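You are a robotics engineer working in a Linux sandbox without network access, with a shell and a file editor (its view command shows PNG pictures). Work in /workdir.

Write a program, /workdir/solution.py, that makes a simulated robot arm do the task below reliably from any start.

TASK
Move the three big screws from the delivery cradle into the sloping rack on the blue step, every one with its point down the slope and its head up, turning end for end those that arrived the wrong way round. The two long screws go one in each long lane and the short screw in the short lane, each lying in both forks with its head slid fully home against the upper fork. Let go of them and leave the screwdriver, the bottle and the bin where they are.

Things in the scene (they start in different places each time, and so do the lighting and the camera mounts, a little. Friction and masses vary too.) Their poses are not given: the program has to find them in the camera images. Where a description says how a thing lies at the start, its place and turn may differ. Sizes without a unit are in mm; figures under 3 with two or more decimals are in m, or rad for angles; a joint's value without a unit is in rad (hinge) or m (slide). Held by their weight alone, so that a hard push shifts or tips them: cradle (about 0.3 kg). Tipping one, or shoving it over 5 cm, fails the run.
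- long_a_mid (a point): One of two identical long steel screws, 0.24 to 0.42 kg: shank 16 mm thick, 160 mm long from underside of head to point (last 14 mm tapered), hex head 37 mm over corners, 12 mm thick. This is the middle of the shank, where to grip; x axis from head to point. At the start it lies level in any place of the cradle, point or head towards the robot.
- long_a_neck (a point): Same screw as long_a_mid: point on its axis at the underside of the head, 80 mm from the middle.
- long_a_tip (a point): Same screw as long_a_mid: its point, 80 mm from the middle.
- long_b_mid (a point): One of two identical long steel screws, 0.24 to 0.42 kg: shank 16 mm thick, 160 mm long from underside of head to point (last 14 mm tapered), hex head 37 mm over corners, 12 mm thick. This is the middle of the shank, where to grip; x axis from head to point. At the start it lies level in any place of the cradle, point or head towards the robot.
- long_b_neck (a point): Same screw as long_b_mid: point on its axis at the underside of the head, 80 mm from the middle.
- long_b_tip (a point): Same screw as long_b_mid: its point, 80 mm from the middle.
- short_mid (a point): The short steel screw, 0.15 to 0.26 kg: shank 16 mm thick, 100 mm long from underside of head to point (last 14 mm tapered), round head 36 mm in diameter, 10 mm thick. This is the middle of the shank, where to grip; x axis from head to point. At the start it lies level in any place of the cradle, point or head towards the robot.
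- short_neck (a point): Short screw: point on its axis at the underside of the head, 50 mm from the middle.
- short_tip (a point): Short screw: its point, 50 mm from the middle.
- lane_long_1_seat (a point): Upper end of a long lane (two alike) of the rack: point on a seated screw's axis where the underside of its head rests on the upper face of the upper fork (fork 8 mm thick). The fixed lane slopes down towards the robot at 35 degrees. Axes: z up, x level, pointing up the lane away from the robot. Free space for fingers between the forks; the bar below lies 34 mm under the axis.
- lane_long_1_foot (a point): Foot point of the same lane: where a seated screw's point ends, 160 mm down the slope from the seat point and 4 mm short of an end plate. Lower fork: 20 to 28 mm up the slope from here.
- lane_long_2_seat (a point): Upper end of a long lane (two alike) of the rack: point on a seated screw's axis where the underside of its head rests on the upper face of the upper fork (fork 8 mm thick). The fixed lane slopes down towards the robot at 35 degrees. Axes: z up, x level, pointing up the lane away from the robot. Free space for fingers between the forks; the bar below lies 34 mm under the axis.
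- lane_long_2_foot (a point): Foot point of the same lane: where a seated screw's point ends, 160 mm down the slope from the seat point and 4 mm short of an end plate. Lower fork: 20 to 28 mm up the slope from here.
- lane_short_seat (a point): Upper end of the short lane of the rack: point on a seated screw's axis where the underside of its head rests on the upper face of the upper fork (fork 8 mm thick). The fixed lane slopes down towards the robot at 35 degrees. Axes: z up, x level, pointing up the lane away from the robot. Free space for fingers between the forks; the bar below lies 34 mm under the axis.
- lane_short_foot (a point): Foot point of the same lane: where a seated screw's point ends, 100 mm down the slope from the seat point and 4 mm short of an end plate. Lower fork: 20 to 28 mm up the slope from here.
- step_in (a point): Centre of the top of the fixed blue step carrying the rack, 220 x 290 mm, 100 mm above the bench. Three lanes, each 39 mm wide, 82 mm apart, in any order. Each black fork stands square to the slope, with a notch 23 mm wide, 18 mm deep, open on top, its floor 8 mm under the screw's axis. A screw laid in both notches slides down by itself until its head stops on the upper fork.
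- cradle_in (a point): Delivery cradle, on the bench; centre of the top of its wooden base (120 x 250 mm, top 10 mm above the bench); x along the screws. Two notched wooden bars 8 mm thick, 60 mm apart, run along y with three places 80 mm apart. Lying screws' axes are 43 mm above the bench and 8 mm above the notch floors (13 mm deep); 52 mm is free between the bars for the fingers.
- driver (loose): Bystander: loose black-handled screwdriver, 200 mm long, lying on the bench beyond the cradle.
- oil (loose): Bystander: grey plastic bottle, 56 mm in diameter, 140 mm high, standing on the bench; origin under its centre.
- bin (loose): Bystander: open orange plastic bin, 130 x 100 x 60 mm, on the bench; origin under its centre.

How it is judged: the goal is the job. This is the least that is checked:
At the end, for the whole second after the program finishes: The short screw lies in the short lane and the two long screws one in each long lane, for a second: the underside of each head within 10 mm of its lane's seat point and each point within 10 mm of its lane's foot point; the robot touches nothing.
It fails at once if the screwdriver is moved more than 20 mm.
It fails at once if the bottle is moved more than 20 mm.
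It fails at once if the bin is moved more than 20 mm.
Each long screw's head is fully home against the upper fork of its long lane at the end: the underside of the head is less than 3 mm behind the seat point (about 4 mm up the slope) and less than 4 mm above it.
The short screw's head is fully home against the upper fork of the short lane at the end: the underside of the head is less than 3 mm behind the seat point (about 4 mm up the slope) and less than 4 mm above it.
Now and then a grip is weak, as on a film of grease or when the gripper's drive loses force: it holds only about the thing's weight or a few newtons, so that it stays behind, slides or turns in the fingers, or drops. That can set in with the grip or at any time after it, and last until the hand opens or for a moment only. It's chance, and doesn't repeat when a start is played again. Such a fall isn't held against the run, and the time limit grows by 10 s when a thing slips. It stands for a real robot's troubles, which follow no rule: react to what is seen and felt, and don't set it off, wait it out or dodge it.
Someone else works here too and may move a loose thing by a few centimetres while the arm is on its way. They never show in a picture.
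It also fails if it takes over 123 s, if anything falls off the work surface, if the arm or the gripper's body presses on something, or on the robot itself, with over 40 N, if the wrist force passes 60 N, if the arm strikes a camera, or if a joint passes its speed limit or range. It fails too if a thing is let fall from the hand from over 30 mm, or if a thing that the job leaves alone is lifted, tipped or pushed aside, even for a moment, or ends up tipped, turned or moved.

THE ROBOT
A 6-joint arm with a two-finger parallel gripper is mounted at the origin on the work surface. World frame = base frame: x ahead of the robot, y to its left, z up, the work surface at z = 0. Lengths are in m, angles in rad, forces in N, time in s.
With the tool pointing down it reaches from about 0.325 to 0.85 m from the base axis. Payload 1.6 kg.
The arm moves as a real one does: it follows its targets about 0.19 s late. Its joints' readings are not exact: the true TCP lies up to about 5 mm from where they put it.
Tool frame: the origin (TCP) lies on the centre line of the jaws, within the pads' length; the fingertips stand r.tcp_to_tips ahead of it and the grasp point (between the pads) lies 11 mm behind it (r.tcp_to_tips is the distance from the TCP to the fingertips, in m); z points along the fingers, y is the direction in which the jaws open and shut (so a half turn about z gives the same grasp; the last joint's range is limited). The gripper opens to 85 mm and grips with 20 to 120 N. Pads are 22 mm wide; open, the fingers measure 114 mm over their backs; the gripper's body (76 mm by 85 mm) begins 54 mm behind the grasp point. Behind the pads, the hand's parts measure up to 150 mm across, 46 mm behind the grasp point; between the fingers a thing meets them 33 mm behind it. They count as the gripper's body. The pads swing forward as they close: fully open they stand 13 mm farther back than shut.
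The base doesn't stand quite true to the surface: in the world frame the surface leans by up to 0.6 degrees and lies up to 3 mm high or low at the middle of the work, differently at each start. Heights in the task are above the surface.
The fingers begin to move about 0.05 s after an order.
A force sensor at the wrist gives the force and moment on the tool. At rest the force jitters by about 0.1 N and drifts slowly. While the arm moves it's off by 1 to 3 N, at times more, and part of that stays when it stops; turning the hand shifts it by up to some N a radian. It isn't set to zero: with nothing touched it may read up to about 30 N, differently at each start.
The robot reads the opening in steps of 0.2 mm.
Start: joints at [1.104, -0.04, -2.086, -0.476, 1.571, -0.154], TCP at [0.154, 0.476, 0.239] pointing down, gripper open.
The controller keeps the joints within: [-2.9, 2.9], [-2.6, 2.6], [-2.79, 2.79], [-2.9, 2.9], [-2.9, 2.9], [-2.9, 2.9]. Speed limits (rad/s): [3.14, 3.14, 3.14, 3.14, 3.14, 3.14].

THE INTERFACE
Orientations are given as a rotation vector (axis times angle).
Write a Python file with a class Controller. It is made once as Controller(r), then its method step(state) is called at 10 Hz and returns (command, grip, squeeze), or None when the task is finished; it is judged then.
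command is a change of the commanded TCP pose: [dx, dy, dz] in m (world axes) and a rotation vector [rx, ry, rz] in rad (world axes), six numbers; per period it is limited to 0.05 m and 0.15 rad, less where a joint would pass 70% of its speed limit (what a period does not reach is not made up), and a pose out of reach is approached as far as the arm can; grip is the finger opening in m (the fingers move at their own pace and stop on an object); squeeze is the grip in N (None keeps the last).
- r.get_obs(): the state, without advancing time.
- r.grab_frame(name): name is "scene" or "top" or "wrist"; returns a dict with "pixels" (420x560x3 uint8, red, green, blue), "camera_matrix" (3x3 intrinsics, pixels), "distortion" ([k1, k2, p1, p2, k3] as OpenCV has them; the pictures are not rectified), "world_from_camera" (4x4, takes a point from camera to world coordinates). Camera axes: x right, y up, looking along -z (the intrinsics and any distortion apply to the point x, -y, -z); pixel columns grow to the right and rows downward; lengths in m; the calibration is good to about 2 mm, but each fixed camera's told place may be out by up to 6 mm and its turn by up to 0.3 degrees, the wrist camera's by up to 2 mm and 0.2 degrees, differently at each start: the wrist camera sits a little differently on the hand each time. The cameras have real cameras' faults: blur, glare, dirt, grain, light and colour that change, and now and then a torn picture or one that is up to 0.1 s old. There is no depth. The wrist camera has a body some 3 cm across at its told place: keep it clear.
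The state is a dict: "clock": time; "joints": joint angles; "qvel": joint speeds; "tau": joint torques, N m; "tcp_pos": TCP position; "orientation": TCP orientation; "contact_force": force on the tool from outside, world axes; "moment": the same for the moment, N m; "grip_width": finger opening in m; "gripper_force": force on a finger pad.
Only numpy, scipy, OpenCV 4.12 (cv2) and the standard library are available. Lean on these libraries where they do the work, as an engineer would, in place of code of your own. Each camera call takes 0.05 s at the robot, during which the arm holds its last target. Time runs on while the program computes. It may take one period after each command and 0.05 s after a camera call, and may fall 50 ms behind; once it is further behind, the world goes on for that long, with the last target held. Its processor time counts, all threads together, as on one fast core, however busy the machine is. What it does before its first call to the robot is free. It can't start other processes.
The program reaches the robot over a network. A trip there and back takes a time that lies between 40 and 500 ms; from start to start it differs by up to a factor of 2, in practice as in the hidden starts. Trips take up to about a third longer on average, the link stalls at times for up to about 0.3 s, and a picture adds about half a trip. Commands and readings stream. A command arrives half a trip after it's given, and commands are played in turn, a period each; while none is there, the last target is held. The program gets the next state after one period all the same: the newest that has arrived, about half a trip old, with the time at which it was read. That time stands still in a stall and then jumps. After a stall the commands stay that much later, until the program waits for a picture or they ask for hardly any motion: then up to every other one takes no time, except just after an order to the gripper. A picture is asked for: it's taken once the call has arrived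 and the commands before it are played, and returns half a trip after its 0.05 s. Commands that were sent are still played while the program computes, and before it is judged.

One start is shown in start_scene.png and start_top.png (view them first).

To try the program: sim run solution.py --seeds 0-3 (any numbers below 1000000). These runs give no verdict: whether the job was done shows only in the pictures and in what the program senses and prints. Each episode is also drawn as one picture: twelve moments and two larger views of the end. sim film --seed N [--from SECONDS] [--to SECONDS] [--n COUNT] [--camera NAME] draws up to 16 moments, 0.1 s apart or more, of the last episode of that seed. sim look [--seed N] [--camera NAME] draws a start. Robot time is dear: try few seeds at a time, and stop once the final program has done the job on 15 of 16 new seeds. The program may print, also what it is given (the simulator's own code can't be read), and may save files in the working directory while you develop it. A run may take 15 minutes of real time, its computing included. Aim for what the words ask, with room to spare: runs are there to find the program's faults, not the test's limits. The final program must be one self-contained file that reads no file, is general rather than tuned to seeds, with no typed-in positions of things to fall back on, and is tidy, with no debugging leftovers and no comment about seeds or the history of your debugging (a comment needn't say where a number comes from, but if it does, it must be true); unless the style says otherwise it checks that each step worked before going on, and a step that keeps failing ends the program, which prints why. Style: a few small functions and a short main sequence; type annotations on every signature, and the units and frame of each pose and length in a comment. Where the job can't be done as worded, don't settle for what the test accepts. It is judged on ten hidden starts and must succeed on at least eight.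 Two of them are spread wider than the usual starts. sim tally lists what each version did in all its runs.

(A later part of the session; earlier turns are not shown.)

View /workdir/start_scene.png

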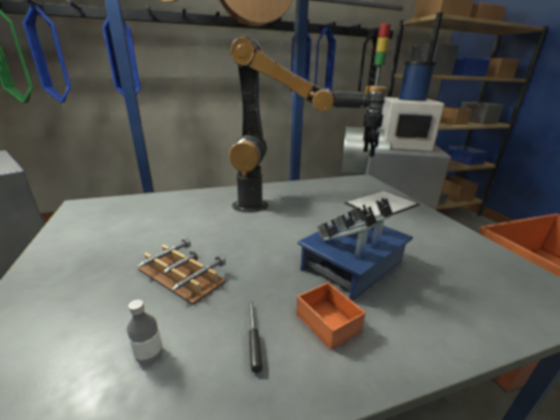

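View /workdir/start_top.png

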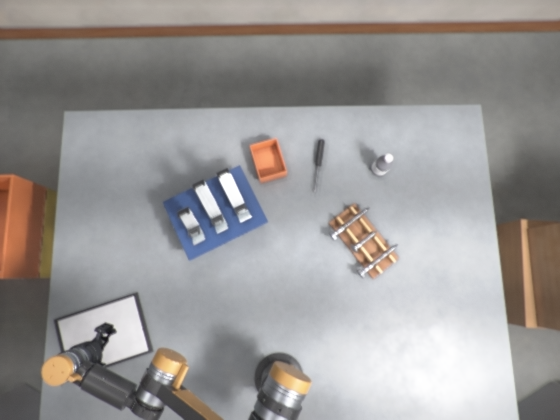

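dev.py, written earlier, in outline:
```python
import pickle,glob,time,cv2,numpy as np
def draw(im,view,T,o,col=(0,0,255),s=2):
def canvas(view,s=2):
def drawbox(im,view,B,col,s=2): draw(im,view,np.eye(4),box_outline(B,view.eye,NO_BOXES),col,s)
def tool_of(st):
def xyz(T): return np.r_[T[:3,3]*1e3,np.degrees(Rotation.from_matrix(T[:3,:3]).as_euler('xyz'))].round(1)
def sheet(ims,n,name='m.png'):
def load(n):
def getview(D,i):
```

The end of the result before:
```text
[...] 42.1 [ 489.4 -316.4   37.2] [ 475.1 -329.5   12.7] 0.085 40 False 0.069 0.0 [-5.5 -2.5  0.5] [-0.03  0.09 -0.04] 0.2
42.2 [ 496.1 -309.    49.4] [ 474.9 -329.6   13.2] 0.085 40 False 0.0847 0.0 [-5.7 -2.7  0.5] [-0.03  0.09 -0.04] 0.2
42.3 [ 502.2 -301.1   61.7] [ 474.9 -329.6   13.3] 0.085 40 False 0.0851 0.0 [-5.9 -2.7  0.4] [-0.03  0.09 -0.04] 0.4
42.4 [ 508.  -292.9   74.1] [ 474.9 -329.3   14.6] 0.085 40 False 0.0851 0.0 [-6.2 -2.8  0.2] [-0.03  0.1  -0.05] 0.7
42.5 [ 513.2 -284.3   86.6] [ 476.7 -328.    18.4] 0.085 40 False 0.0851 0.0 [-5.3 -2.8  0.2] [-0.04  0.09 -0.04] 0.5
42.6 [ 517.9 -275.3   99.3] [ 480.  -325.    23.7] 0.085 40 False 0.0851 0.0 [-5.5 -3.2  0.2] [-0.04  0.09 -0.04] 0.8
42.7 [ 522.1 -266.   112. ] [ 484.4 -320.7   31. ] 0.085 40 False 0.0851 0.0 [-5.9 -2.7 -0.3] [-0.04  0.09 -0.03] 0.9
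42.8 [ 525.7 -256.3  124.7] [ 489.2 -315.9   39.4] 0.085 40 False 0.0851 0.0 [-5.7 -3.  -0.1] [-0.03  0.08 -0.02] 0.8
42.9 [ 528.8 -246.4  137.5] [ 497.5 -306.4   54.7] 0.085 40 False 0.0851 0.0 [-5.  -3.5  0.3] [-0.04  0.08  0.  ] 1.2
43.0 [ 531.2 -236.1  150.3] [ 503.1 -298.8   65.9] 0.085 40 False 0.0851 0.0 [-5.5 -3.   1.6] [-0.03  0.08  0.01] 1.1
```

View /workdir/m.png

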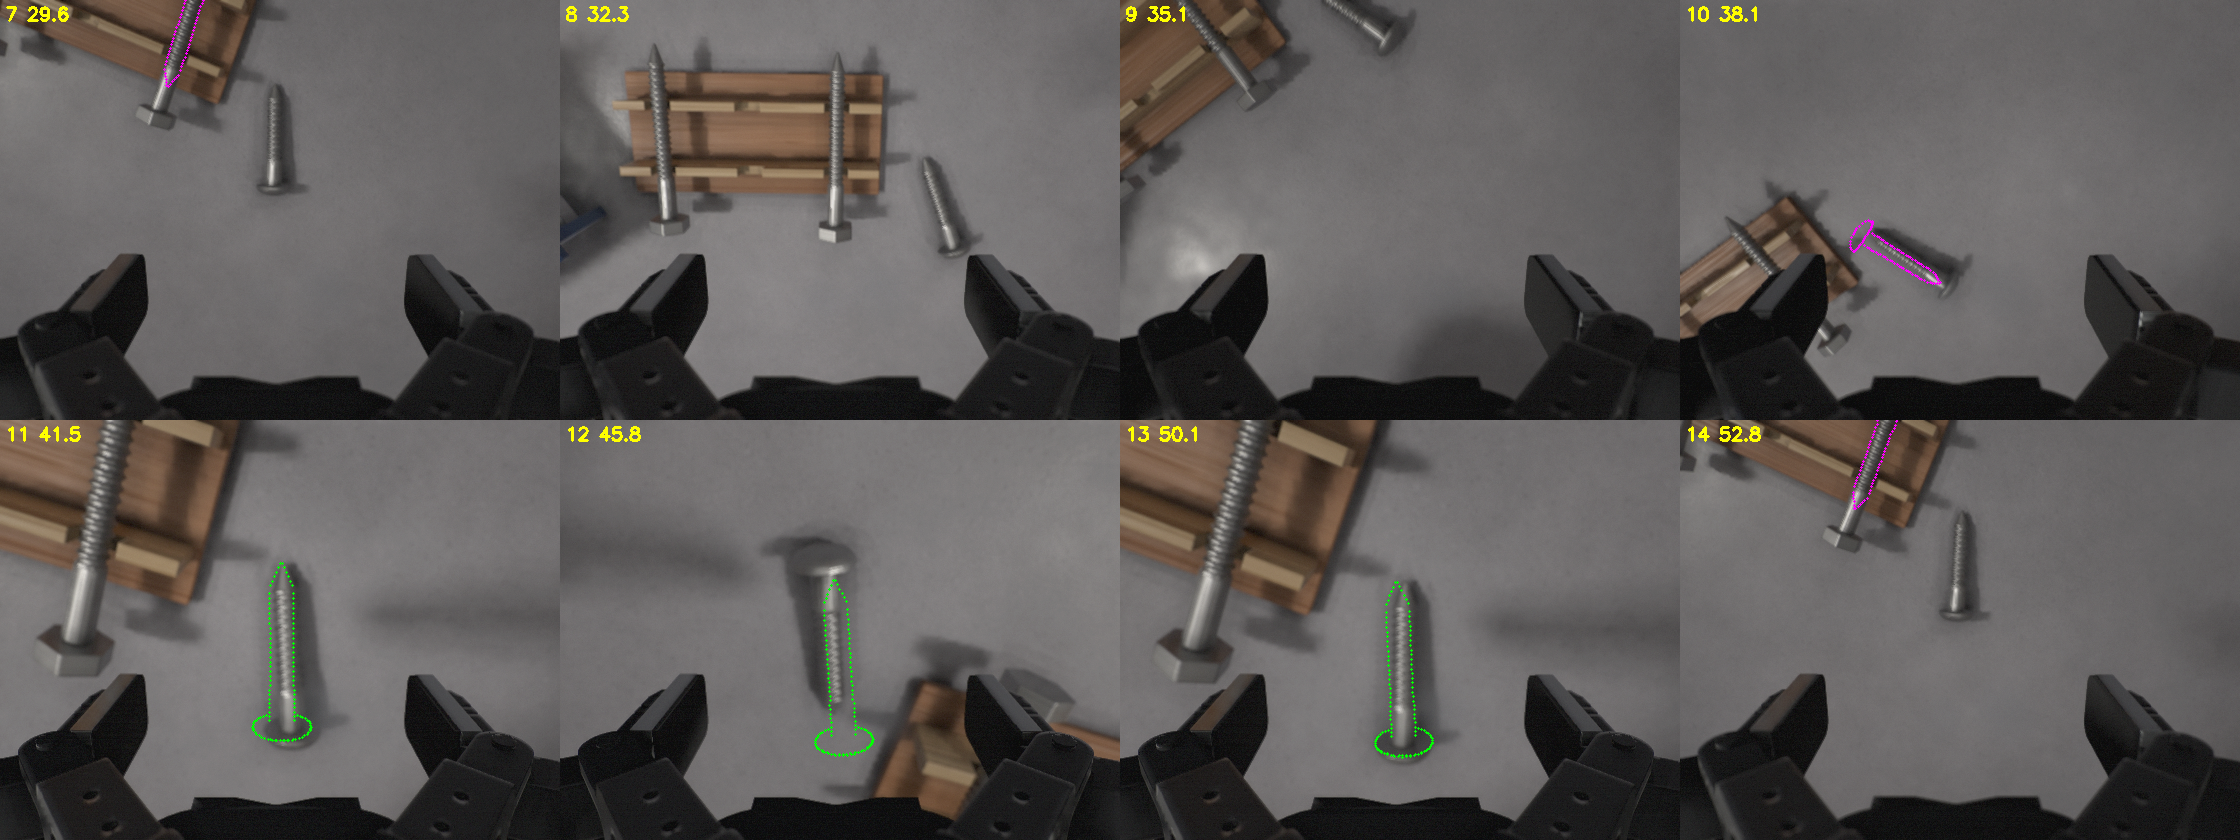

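```bash
cd /workdir && export OMP_NUM_THREADS=1 OPENBLAS_NUM_THREADS=1 && cat > t15.py <<'E'
from dev import *
D=load('24331')
true=pose(.297,-.3575,.0138,pitch=np.radians(6.3),yaw=np.radians(4.4))
ims=[]
for i in (7,8,10,11,12,13):
    v,T=getview(D,i); v=v.smoothed(true[:3,3])
    print(i,'spots',[xyz(s)[[0,1,5]] for s in thread_spots(v,.008)])
    rest=pose(*(true@pose(x=.05))[:3,3],yaw=np.radians(4.4))
    for flip in (0,np.pi):
        tr=rest@grid(x=span(.02,.002),y=span(.009,.0015),yaw=flip+span(.075,.025))@np.linalg.solve(rest,true)
        m=match_screw(v,SHORT,tr); print('  ',flip>0,xyz(facing(m.pose,UP)),round(m.score),round(m.quality,2),'steel',steel_score(v,SHORT,m.pose[None]).round(),'head',round(match_screw(v,SHORT,m.pose,'head').quality,2),'point',round(match_screw(v,SHORT,m.pose,'point').quality,2))
    ims+= [np.uint8(np.clip(v.colour[...,::-1]*1.5,0,255)),cv2.cvtColor(np.uint8(np.clip(np.hypot(v.edges[...,0],v.edges[...,1])*180,0,255)),8),cv2.cvtColor(np.uint8(np.clip(v.ribs[...,2]*50,0,255)),8)] if i in (7,10,12) else []
sheet(ims,3)
E
python3 t15.py; cat t12.py
```

View /workdir/m.png

```text
7 spots [array([ 441.5, -263. ,  157.5]), array([ 304.4, -358.5,   22.5]), array([ 133.3, -544.5,   67.5]), array([  85.8, -204.5,  112.5]), array([ 374.5, -354.1,  168.8])]
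   False [ 297.4 -361.5   13.8   -0.     6.3    7.3] 70 0.49 steel [38.] head 0.43 point 0.6
   True [ 399.7 -345.6   13.8    0.     6.3 -172.7] 61 0.53 steel [28.] head 0.33 point 0.62
8 spots [array([ 438.5, -270.1,  157.5]), array([479.8, -99.9, 157.5]), array([ 282.9, -362.8,   22.5]), array([247.5, -49.2, 157.5]), array([ 176.1, -368.1,   45. ])]
   False [ 295.3 -359.9   13.8   -0.     6.3    8.7] 81 0.58 steel [37.] head 0.53 point 0.6
   True [ 401.5 -344.2   13.8    0.     6.3 -171.3] 53 0.44 steel [31.] head 0.21 point 0.48
10 spots [array([ 350.1, -350.8,    0. ]), array([ 376.8, -188.5,   56.3]), array([ 481.1, -233.8,   90. ]), array([ 114.5, -407.8,   11.3]), array([ 438.9, -327.2,  157.5])]
   False [ 299.3 -359.6   13.8   -0.     6.3    8.7] 82 0.51 steel [47.] head 0.56 point 0.44
   True [ 401.9 -347.4   13.8    0.     6.3 -178.5] 70 0.5 steel [41.] head 0.37 point 0.53
11 spots [array([ 439.6, -255.8,  168.8]), array([ 362. , -352.8,   11.3]), array([ 279.6, -352.7,  146.2]), array([ 279.2, -435.5,   45. ]), array([ 265.7, -262.8,  123.7])]
   False [ 297.4 -361.2   13.8    0.     6.3    8.7] 82 0.6 steel [36.] head 0.64 point 0.54
   True [ 405.7 -345.1   13.8    0.     6.3 -172.7] 54 0.47 steel [28.] head 0.32 point 0.5
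12 spots [array([ 352.6, -353.6,    0. ]), array([ 431.6, -273.6,   90. ]), array([ 372.6, -293.6,   90. ]), array([ 433.8, -438.8,  123.7]), array([ 395.7, -219.1,  157.5])]
   False [ 299.2 -359.8   13.8   -0.     6.3    7.3] 72 0.52 steel [41.] head 0.43 point 0.52
   True [ 409.8 -346.3   13.8    0.     6.3 -172.7] 78 0.39 steel [58.] head 0.09 point 0.7
13 spots [array([ 450.2, -260.7,  168.8]), array([ 360.8, -352.5,   11.3]), array([ 284.5, -450.5,   67.5]), array([ 268.6, -267.2,  123.7]), array([ 335.1, -221.8,  146.2])]
   False [ 297.4 -361.2   13.8   -0.     6.3    8.7] 89 0.65 steel [35.] head 0.73 point 0.55
   True [ 405.5 -343.9   13.8    0.     6.3 -171.3] 52 0.46 steel [28.] head 0.33 point 0.45
from dev import *
import dev,sys
def dbg(tag,**k):
    if tag=='cand' and k['apart'] and k['fit'].score>35: print('   cand',k['length'],xyz(facing(k['fit'].pose,UP)),round(k['fit'].score),round(k['fit'].quality,2),'head',round(k['head'],2),k['anyhow'],round(k['gap'],3))
    if tag=='track': print('   track',xyz(k['fit'].pose),round(k['fit'].score),round(k['fit'].quality,2))
    if tag=='cradle': print('   cradle',xyz(np.linalg.solve(k['old'],k['fit'].pose)),round(k['fit'].score),round(k['fit'].quality,2))
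dev.DBG=lambda *a,**k:None
ims=[]
for n,i,j,empty,keep in [('23485',6,14,{0,1,2},2),('23485',13,17,{0,1},0),('23485',18,20,{0},0),('23505',6,14,{0,1,2},2),('23505',13,0,{0},0),('23505',18,0,{0},0),('23505',23,0,{0},0),('23505',26,0,{0},0)]:
    dev.DBG=lambda *a,**k:None
    D=load(n);sc=Scene(*find_layout(View(D['fr'][1])));find_rack(sc,getview(D,2)[0]);scan(sc,getview(D,3)[0],False);sc.loose=[s for s in sc.loose if s.length==LONG][:keep];sc.empty=empty
    dev.DBG=dbg;print(n,i,sc.cradle[2,3]);v=getview(D,i)[0];t=time.process_time();scan(sc,v,True);print('  t',round(time.process_time()-t,2),len(sc.loose),len(sc.clues))
    im=canvas(v,1)
    for s in sc.loose[keep:]:
        drawscrew(im,v,s.pose,s.length)
        if j:
            v2=getview(D,j)[0];im2=canvas(v2,1)
            try: track_screw(v2,s)
            except Failure as e: print(e)
            drawscrew(im2,v2,s.pose,s.length);ims.append(im2)
        p=plan_pick(sc,s,np.eye(4));print('   plan',p and (p[0],xyz(np.linalg.solve(facing(s.pose,UP),p[1]))))
    ims.append(im)
sheet(ims,4)
```

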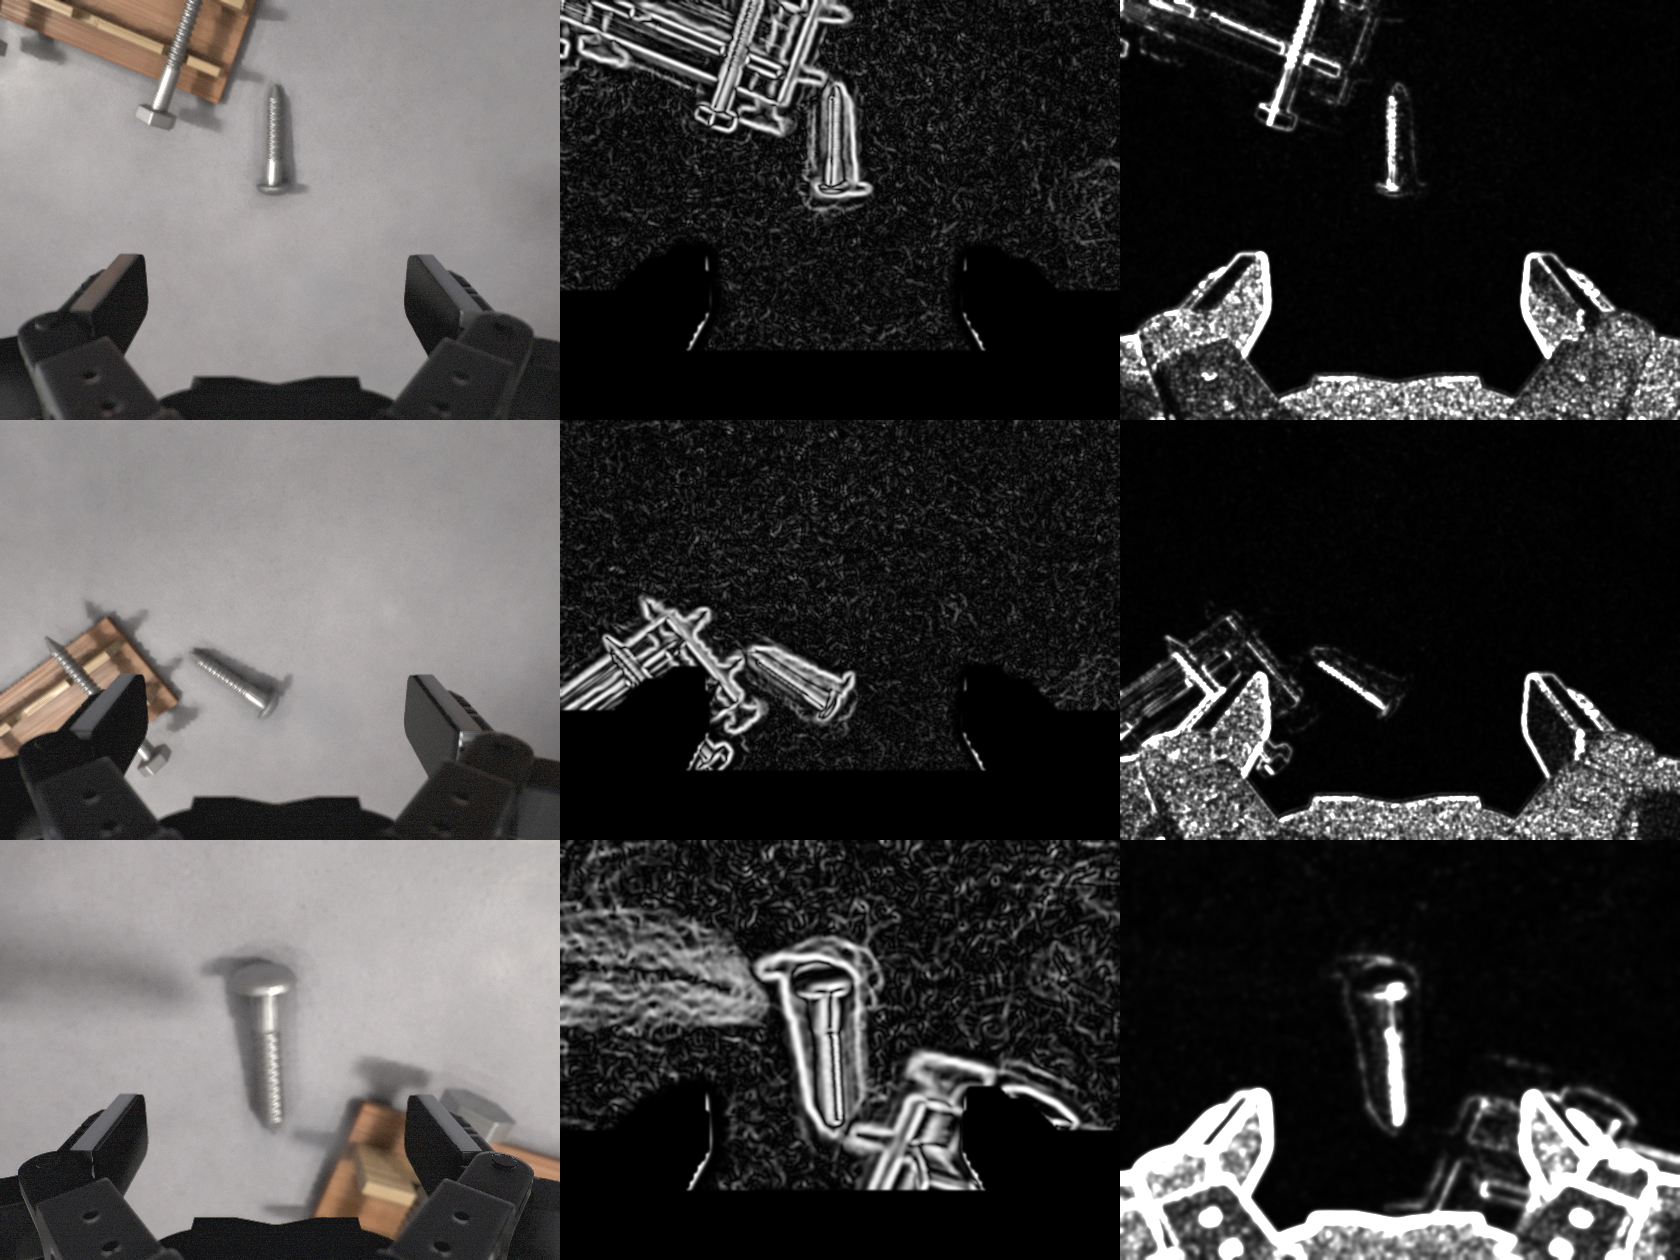

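```bash
cd /workdir && export OMP_NUM_THREADS=1 OPENBLAS_NUM_THREADS=1 && nproc && cat > mkset.py <<'E'
from dev import *
import os
S=[];C=[]
for f in sorted(glob.glob('d/r*.pkl')):
    n=os.path.basename(f)[1:-4]
    if n.startswith('24346'): continue
    try: D=load(n)
    except Exception as e: print(n,e); continue
    last=3
    for t,tag,i,k in D['ev']:
        if tag=='held': last=i+1
        if tag=='pick' and isinstance(k['screw'],dict):
            P=facing(k['screw']['pose'],UP);L=k['screw']['length']
            flat=P[2,3]<.022 or .105<P[2,3]<.12
            if flat:
                for j in range(last,i+1):
                    v,T=getview(D,j)
                    if v.shows(P,np.array([(-.01,0,0),(L/2,0,0),(L,0,0)])): S.append((n,j,L,P,j==i,D['fr'][j],T))
            elif .03<P[2,3]<.048: C.append((n,i,L,P,True,D['fr'][i],getview(D,i)[1]))
D=load('24331');P=pose(.2974,-.3612,.0138,pitch=np.radians(6.3),yaw=np.radians(8.5))
for j in range(7,len(D['fr'])):
    v,T=getview(D,j)
    if j<22 and v.shows(P,np.array([(-.01,0,0),(.05,0,0),(.1,0,0)])): S.append(('24331',j,SHORT,P,v.eye[2]<.33,D['fr'][j],T))
pickle.dump((S,C),open('set.pkl','wb'));print(len(S),len(C))
ims=[]
for n,j,L,P,close,f,T in S:
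    v=View({**f,'world_from_camera':f.get('camera',f['world_from_camera'])},T@finger_boxes(f['st']['grip_width']));im=canvas(v,1);drawscrew(im,v,P,L);cv2.putText(im,f'{len(ims)} {n[:5]} {j}',(5,25),0,.9,(0,255,255),2);ims.append(cv2.resize(im[:350],None,fx=.55,fy=.55,interpolation=cv2.INTER_AREA))
sheet(ims,7)
E
python3 mkset.py
```

View /workdir/m.png

```text
1
59 83
```

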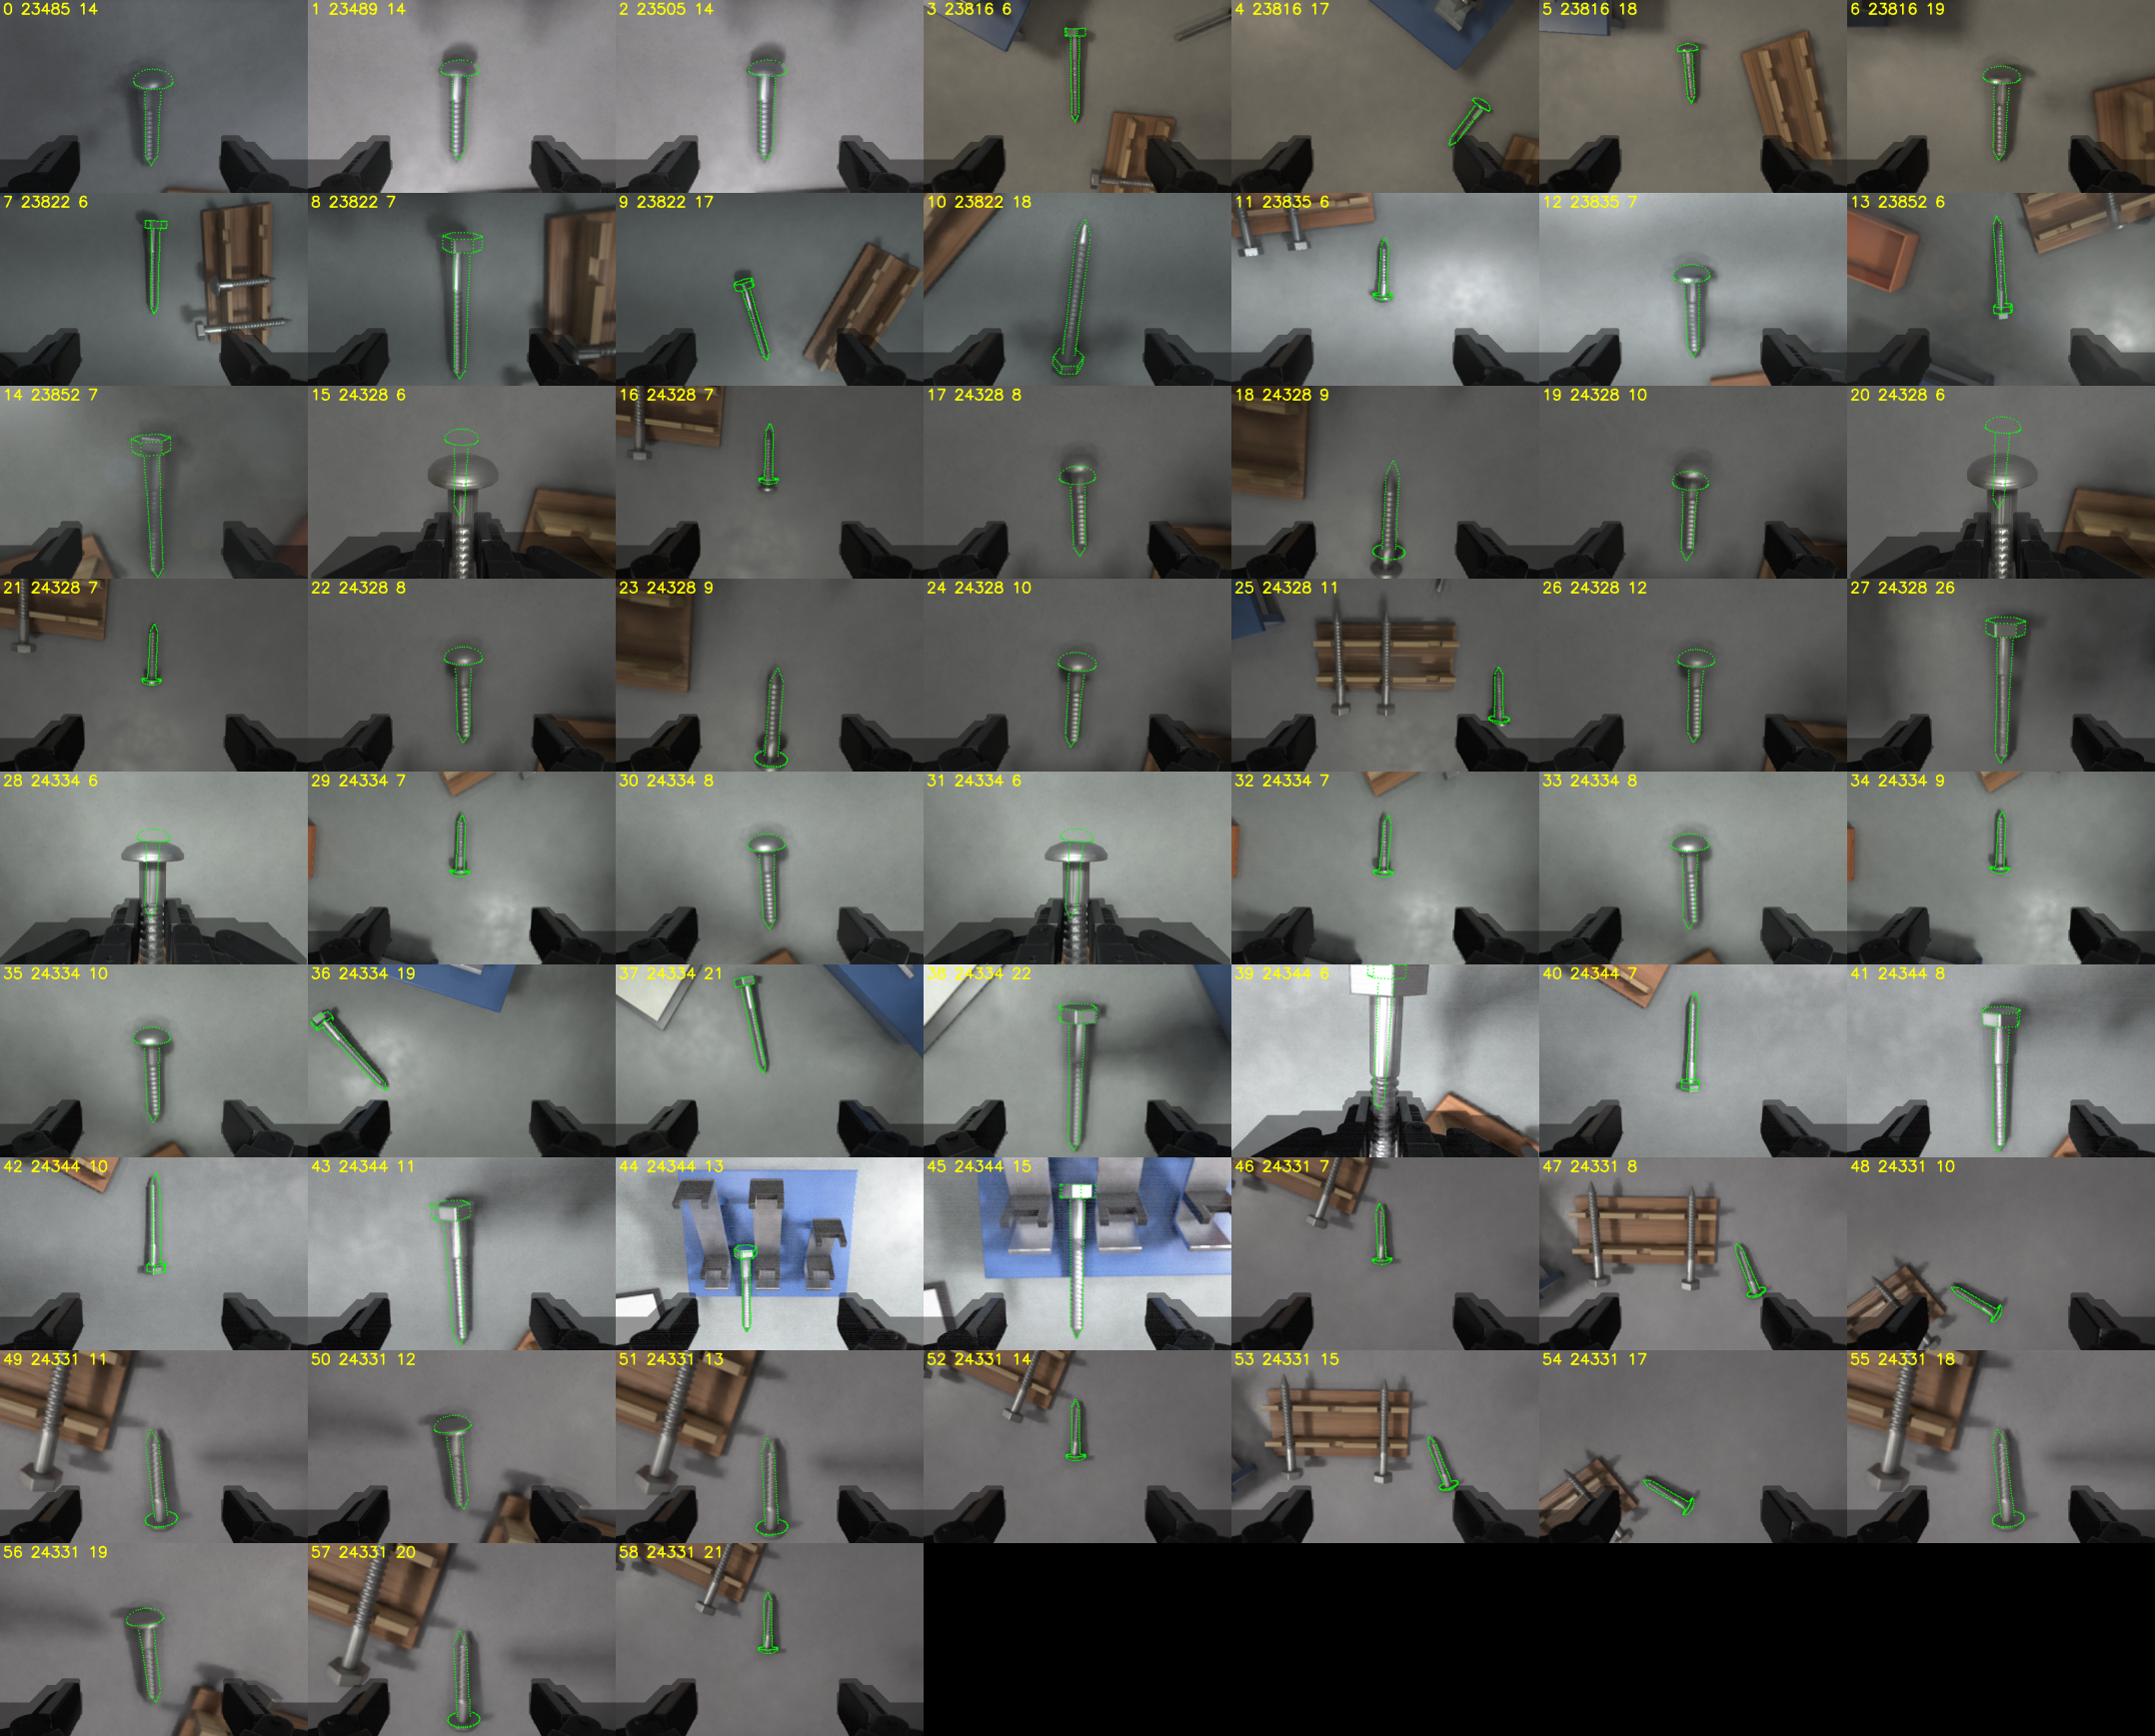

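```bash
cd /workdir && export OMP_NUM_THREADS=1 OPENBLAS_NUM_THREADS=1 && cat > t16.py <<'E'
from dev import *
import dev,sys
last={}
dev.DBG=lambda tag,**k:last.update({tag:k})
S,C=pickle.load(open('set.pkl','rb'))
S=[(k,)+s for k,s in enumerate(S) if k not in (15,20,28,31,39,16,17,18,19)]
def V(f,T): return View({**f,'world_from_camera':f.get('camera',f['world_from_camera'])},T@finger_boxes(f['st']['grip_width']))
def err(P,Q,L): 
    a=np.linalg.solve(P@pose(x=L/2),Q@pose(x=L/2)); return np.r_[a[:2,3]*1e3,np.degrees(np.arctan2(a[1,0],a[0,0]))].round(1)
if 'scan' in sys.argv:
  ok=0;n0=0
  for k,n,j,L,P,close,f,T in S:
    if close or k==44: continue
    v=V(f,T);v=v.smoothed(v.eye*(1,1,0)+.043*UP);h=P[2,3]-.0055
    sp=thread_spots(v,h);sp=[s for s in sp if np.linalg.norm((s-P@pose(x=L/2))[:2,3])<L/2+.02]
    ms=[(m.score,l,m) for s in sp for l,m in identify(v,s,'flat')];n0+=1
    if not ms: print(k,'none');continue
    sc,l,m=max(ms,key=lambda a:a[0]);e=err(P,m.pose,L);hq=match_screw(v,l,m.pose,'head').quality
    good=l==L and abs(e[2])<8 and abs(e[1])<7 and sc>50 and m.quality>.38 and hq>.23;ok+=good
    print(k,L,'OK ' if good else 'BAD',l,e,round(sc),round(m.quality,2),round(hq,2),'spots',[err(P@pose(x=L/2),s,0) for s in sp])
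  print(ok,n0)
if 'track' in sys.argv:
  for name,Z in (('bench',[s for s in S if s[5] and s[0]!=45]),('cradle',[(k,)+c for k,c in enumerate(C)])):
    M=[]
    for k,n,j,L,P,close,f,T in Z:
        v=V(f,T);s=Screw(L,P@pose(.004,.002,yaw=.01))
        try: track_screw(v,s); e=err(P,s.pose,L)
        except Failure: e=np.array([99,99,99])
        fit=last['track']['fit']
        if abs(e[0])>4 or abs(e[1])>2 or abs(e[2])>2.5: print(name,k,n,L,e,round(fit.score),round(fit.quality,2))
        M.append(fit.score)
    print(name,len(Z),'min score',np.sort(M)[:4].round())
E
time python3 t16.py scan track
```

```text
3 0.16 OK  0.16 [ 0.2 -2.1  1.4] 143 0.54 0.35 spots [array([  31.2,    0.6, -177.8])]
4 0.1 OK  0.1 [ 1.9  4.5 -4.2] 67 0.48 0.48 spots [array([  -4.4,    4.9, -178.2])]
5 0.1 OK  0.1 [-0.6 -1.5  1.8] 75 0.53 0.36 spots [array([   1.6,   -0.2, -178.2])]
7 0.16 OK  0.16 [-1.7 -2.2  1. ] 128 0.52 0.35 spots [array([ -19.4,   -2.5, -177.3])]
9 0.16 BAD 0.16 [ -24.4   -1.2 -173.9] 69 0.39 0.27 spots [array([ -21. ,   -2.4, -169.6]), array([  59. ,    5.3, -135.8])]
10 0.16 OK  0.16 [-6.9  2.5 -0.9] 158 0.65 0.62 spots [array([-20.7,   0.7, 179.1]), array([ 70.1,  -0.7, 179.1])]
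11 0.1 BAD 0.16 [  25.7   -0.6 -176.9] 86 0.28 0.04 spots [array([ 1.3, -0.8, -3.8])]
13 0.16 OK  0.16 [-10.5  -2.5  -2.8] 147 0.53 0.32 spots [array([  3.7,  -1.6, 178.1]), array([ -93.3,    2.1, -170.7])]
21 0.1 OK  0.1 [-0.7 -1.7  0.5] 79 0.52 0.27 spots [array([13.7,  1.3, -3. ])]
22 0.1 BAD 0.1 [ 13.4  -0.2 178.7] 84 0.41 0.16 spots [array([ 7.2,  2.4, -3. ])]
23 0.1 OK  0.1 [-2.  -0.4 -0.4] 111 0.77 0.86 spots [array([10.9,  2.4, -3. ])]
24 0.1 BAD 0.16 [-50.7  -1.5   1.3] 90 0.28 0.03 spots [array([ 3.5,  2.4, -3. ]), array([-48.5, -15.3,  64.7]), array([34.1, 23. , 75.9])]
25 0.1 OK  0.1 [-5.1 -2.   0.5] 94 0.59 0.47 spots [array([ 7.6, -1.1, -3. ])]
29 0.1 OK  0.1 [ 2.6 -0.3 -1.9] 74 0.43 0.23 spots [array([ 12.7,   0. , 179. ])]
32 0.1 OK  0.1 [2.9 2.1 0.8] 74 0.43 0.24 spots [array([  13. ,    3. , -178.3])]
33 0.1 OK  0.1 [0.1 6.  5.9] 102 0.76 0.73 spots [array([   4.4,    2.8, -178.3]), array([-42.8, -22.1,  80.5])]
34 0.1 OK  0.1 [ 2.4 -0.3 -0.9] 75 0.43 0.25 spots [array([  -0.2,   -0.2, -178.3])]
36 0.16 BAD 0.1 [  20.2   -5.4 -150.5] 21 0.16 0.02 spots [array([ -60.9,   -9.8, -141.2]), array([-81.3,   1.4, 151.2]), array([  51.9,    9.1, -141.2])]
37 0.16 OK  0.16 [-1.3  1.2  1.5] 134 0.63 0.45 spots [array([ -12.4,    3.9, -175. ]), array([ -93.4,   -4.8, -152.5])]
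40 0.16 OK  0.16 [-4.2  0.2  1.3] 121 0.51 0.43 spots [array([-23. ,   0.5,   3.1]), array([62.4, 12. , 48.1])]
42 0.16 OK  0.16 [-4.7  5.4 -2.8] 126 0.52 0.44 spots [array([-22.1,   6.1,   2.3])]
46 0.1 BAD 0.16 [ 54.   -9.8 169.6] 42 0.27 0.21 spots [array([-42.1,   1.6,  14.1]), array([ 27.5,  -4.4, 160.1])]
47 0.1 BAD 0.16 [  -4.4    7.9 -168.4] 33 0.35 0.29 spots [array([-63.8,   0.6,  14.1])]
48 0.1 BAD 0.1 [  6.6   4.4 173.1] 78 0.53 0.38 spots [array([ 4.8,  1.4, -8.6])]
52 0.1 BAD 0.16 [ 53.9 -10.1 169.6] 40 0.27 0.18 spots [array([-42.8,   1.5,  14.1]), array([ 27.3,  -4.6, 160.1])]
53 0.1 BAD 0.16 [ -60.7    7.3 -159.7] 15 0.16 0.15 spots [array([-63.5,   2.2,  14.1])]
54 0.1 BAD 0.1 [  6.7   4.7 172.2] 79 0.54 0.38 spots [array([ 4. ,  2.5, -8.6])]
58 0.1 BAD 0.1 [-35.8   1.3   4.5] 15 0.18 -0.06 spots [array([-42.7,   1.7,  14.1])]
16 28
bench 8 23822_27473 0.16 [-0.1 -4.6  1.4] 103 0.39
bench 14 23852_27475 0.16 [-3.9 -3.7 -3.8] 85 0.57
bench 26 24328_14962 0.1 [  13.     5.8 -175.4] 85 0.4
bench 30 24334_14959 0.1 [0.2 5.  1.5] 89 0.75
bench 43 24344_14958 0.16 [ 0.2  4.6 -1.9] 121 0.56
bench 50 24331 0.1 [ 12.6   0.6 179.5] 75 0.4
bench 56 24331 0.1 [ 12.6   1.3 178.9] 66 0.38
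bench 20 min score [66. 74. 75. 78.]
cradle 1 22579_7850 0.16 [0.2 4.5 3. ] 167 0.62
cradle 13 22948_11848 0.16 [0.2 2.9 2.5] 162 0.8
cradle 18 23010_15279 0.16 [11.3 -0.   0.1] 107 0.85
cradle 24 23038_15015 0.1 [  6.7  -0.1 178.1] 147 0.92
cradle 25 23038_15015 0.1 [  4.5  -0.1 178.1] 143 0.89
cradle 26 23038_15015 0.1 [  4.5  -0.2 178.4] 145 0.91
cradle 27 23038_15015 0.1 [  4.   -0.  178.3] 143 0.9
cradle 83 min score [56. 72. 89. 89.]

real	0m15.196s
user	0m14.198s
sys	0m0.932s
```

```bash
cd /workdir && export OMP_NUM_THREADS=1 OPENBLAS_NUM_THREADS=1 && cat > t17.py <<'E'
from dev import *
S,C=pickle.load(open('set.pkl','rb'))
def V(f,T): return View({**f,'world_from_camera':f.get('camera',f['world_from_camera'])},T@finger_boxes(f['st']['grip_width']))
rows=[]
for k in (9,11,14,8,22,26,29,36,43,46,48,50,56,0):
    n,j,L,P,close,f,T=S[k];v=V(f,T).smoothed(P[:3,3]);Q=facing(P,v.eye-P[:3,3])@pose(x=L/2,z=.003)
    def pl(im): return v.plan(im,Q,480,.0005)[185:295]
    r=v.ribs
    a=np.uint8(np.clip(pl(v.colour)[...,::-1]*128/v.colour[:250].mean(),0,255))
    b=cv2.cvtColor(np.uint8(np.clip(pl(np.hypot(v.edges[...,0],v.edges[...,1]))*180,0,255)),8)
    t=pl(r[...,2]);c=cv2.cvtColor(np.uint8(255*t/(t+3)),8)
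    g=np.sqrt(a.mean(2).astype('f4'));g=pl(np.sqrt(v.colour.mean(2)));h=cv2.GaussianBlur(g,(0,0),1.2)
    h=h-cv2.blur(h,(13,1));h=cv2.blur(h*h,(13,9));d=cv2.cvtColor(np.uint8(255*h/(h+20*np.median(h))),8)
    cv2.putText(a,str(k),(5,25),0,.8,(0,255,255),2)
    rows.append(np.hstack([a,b,c,d]))
cv2.imwrite('m.png',np.vstack(rows))
E
python3 t17.py
```

View /workdir/m.png

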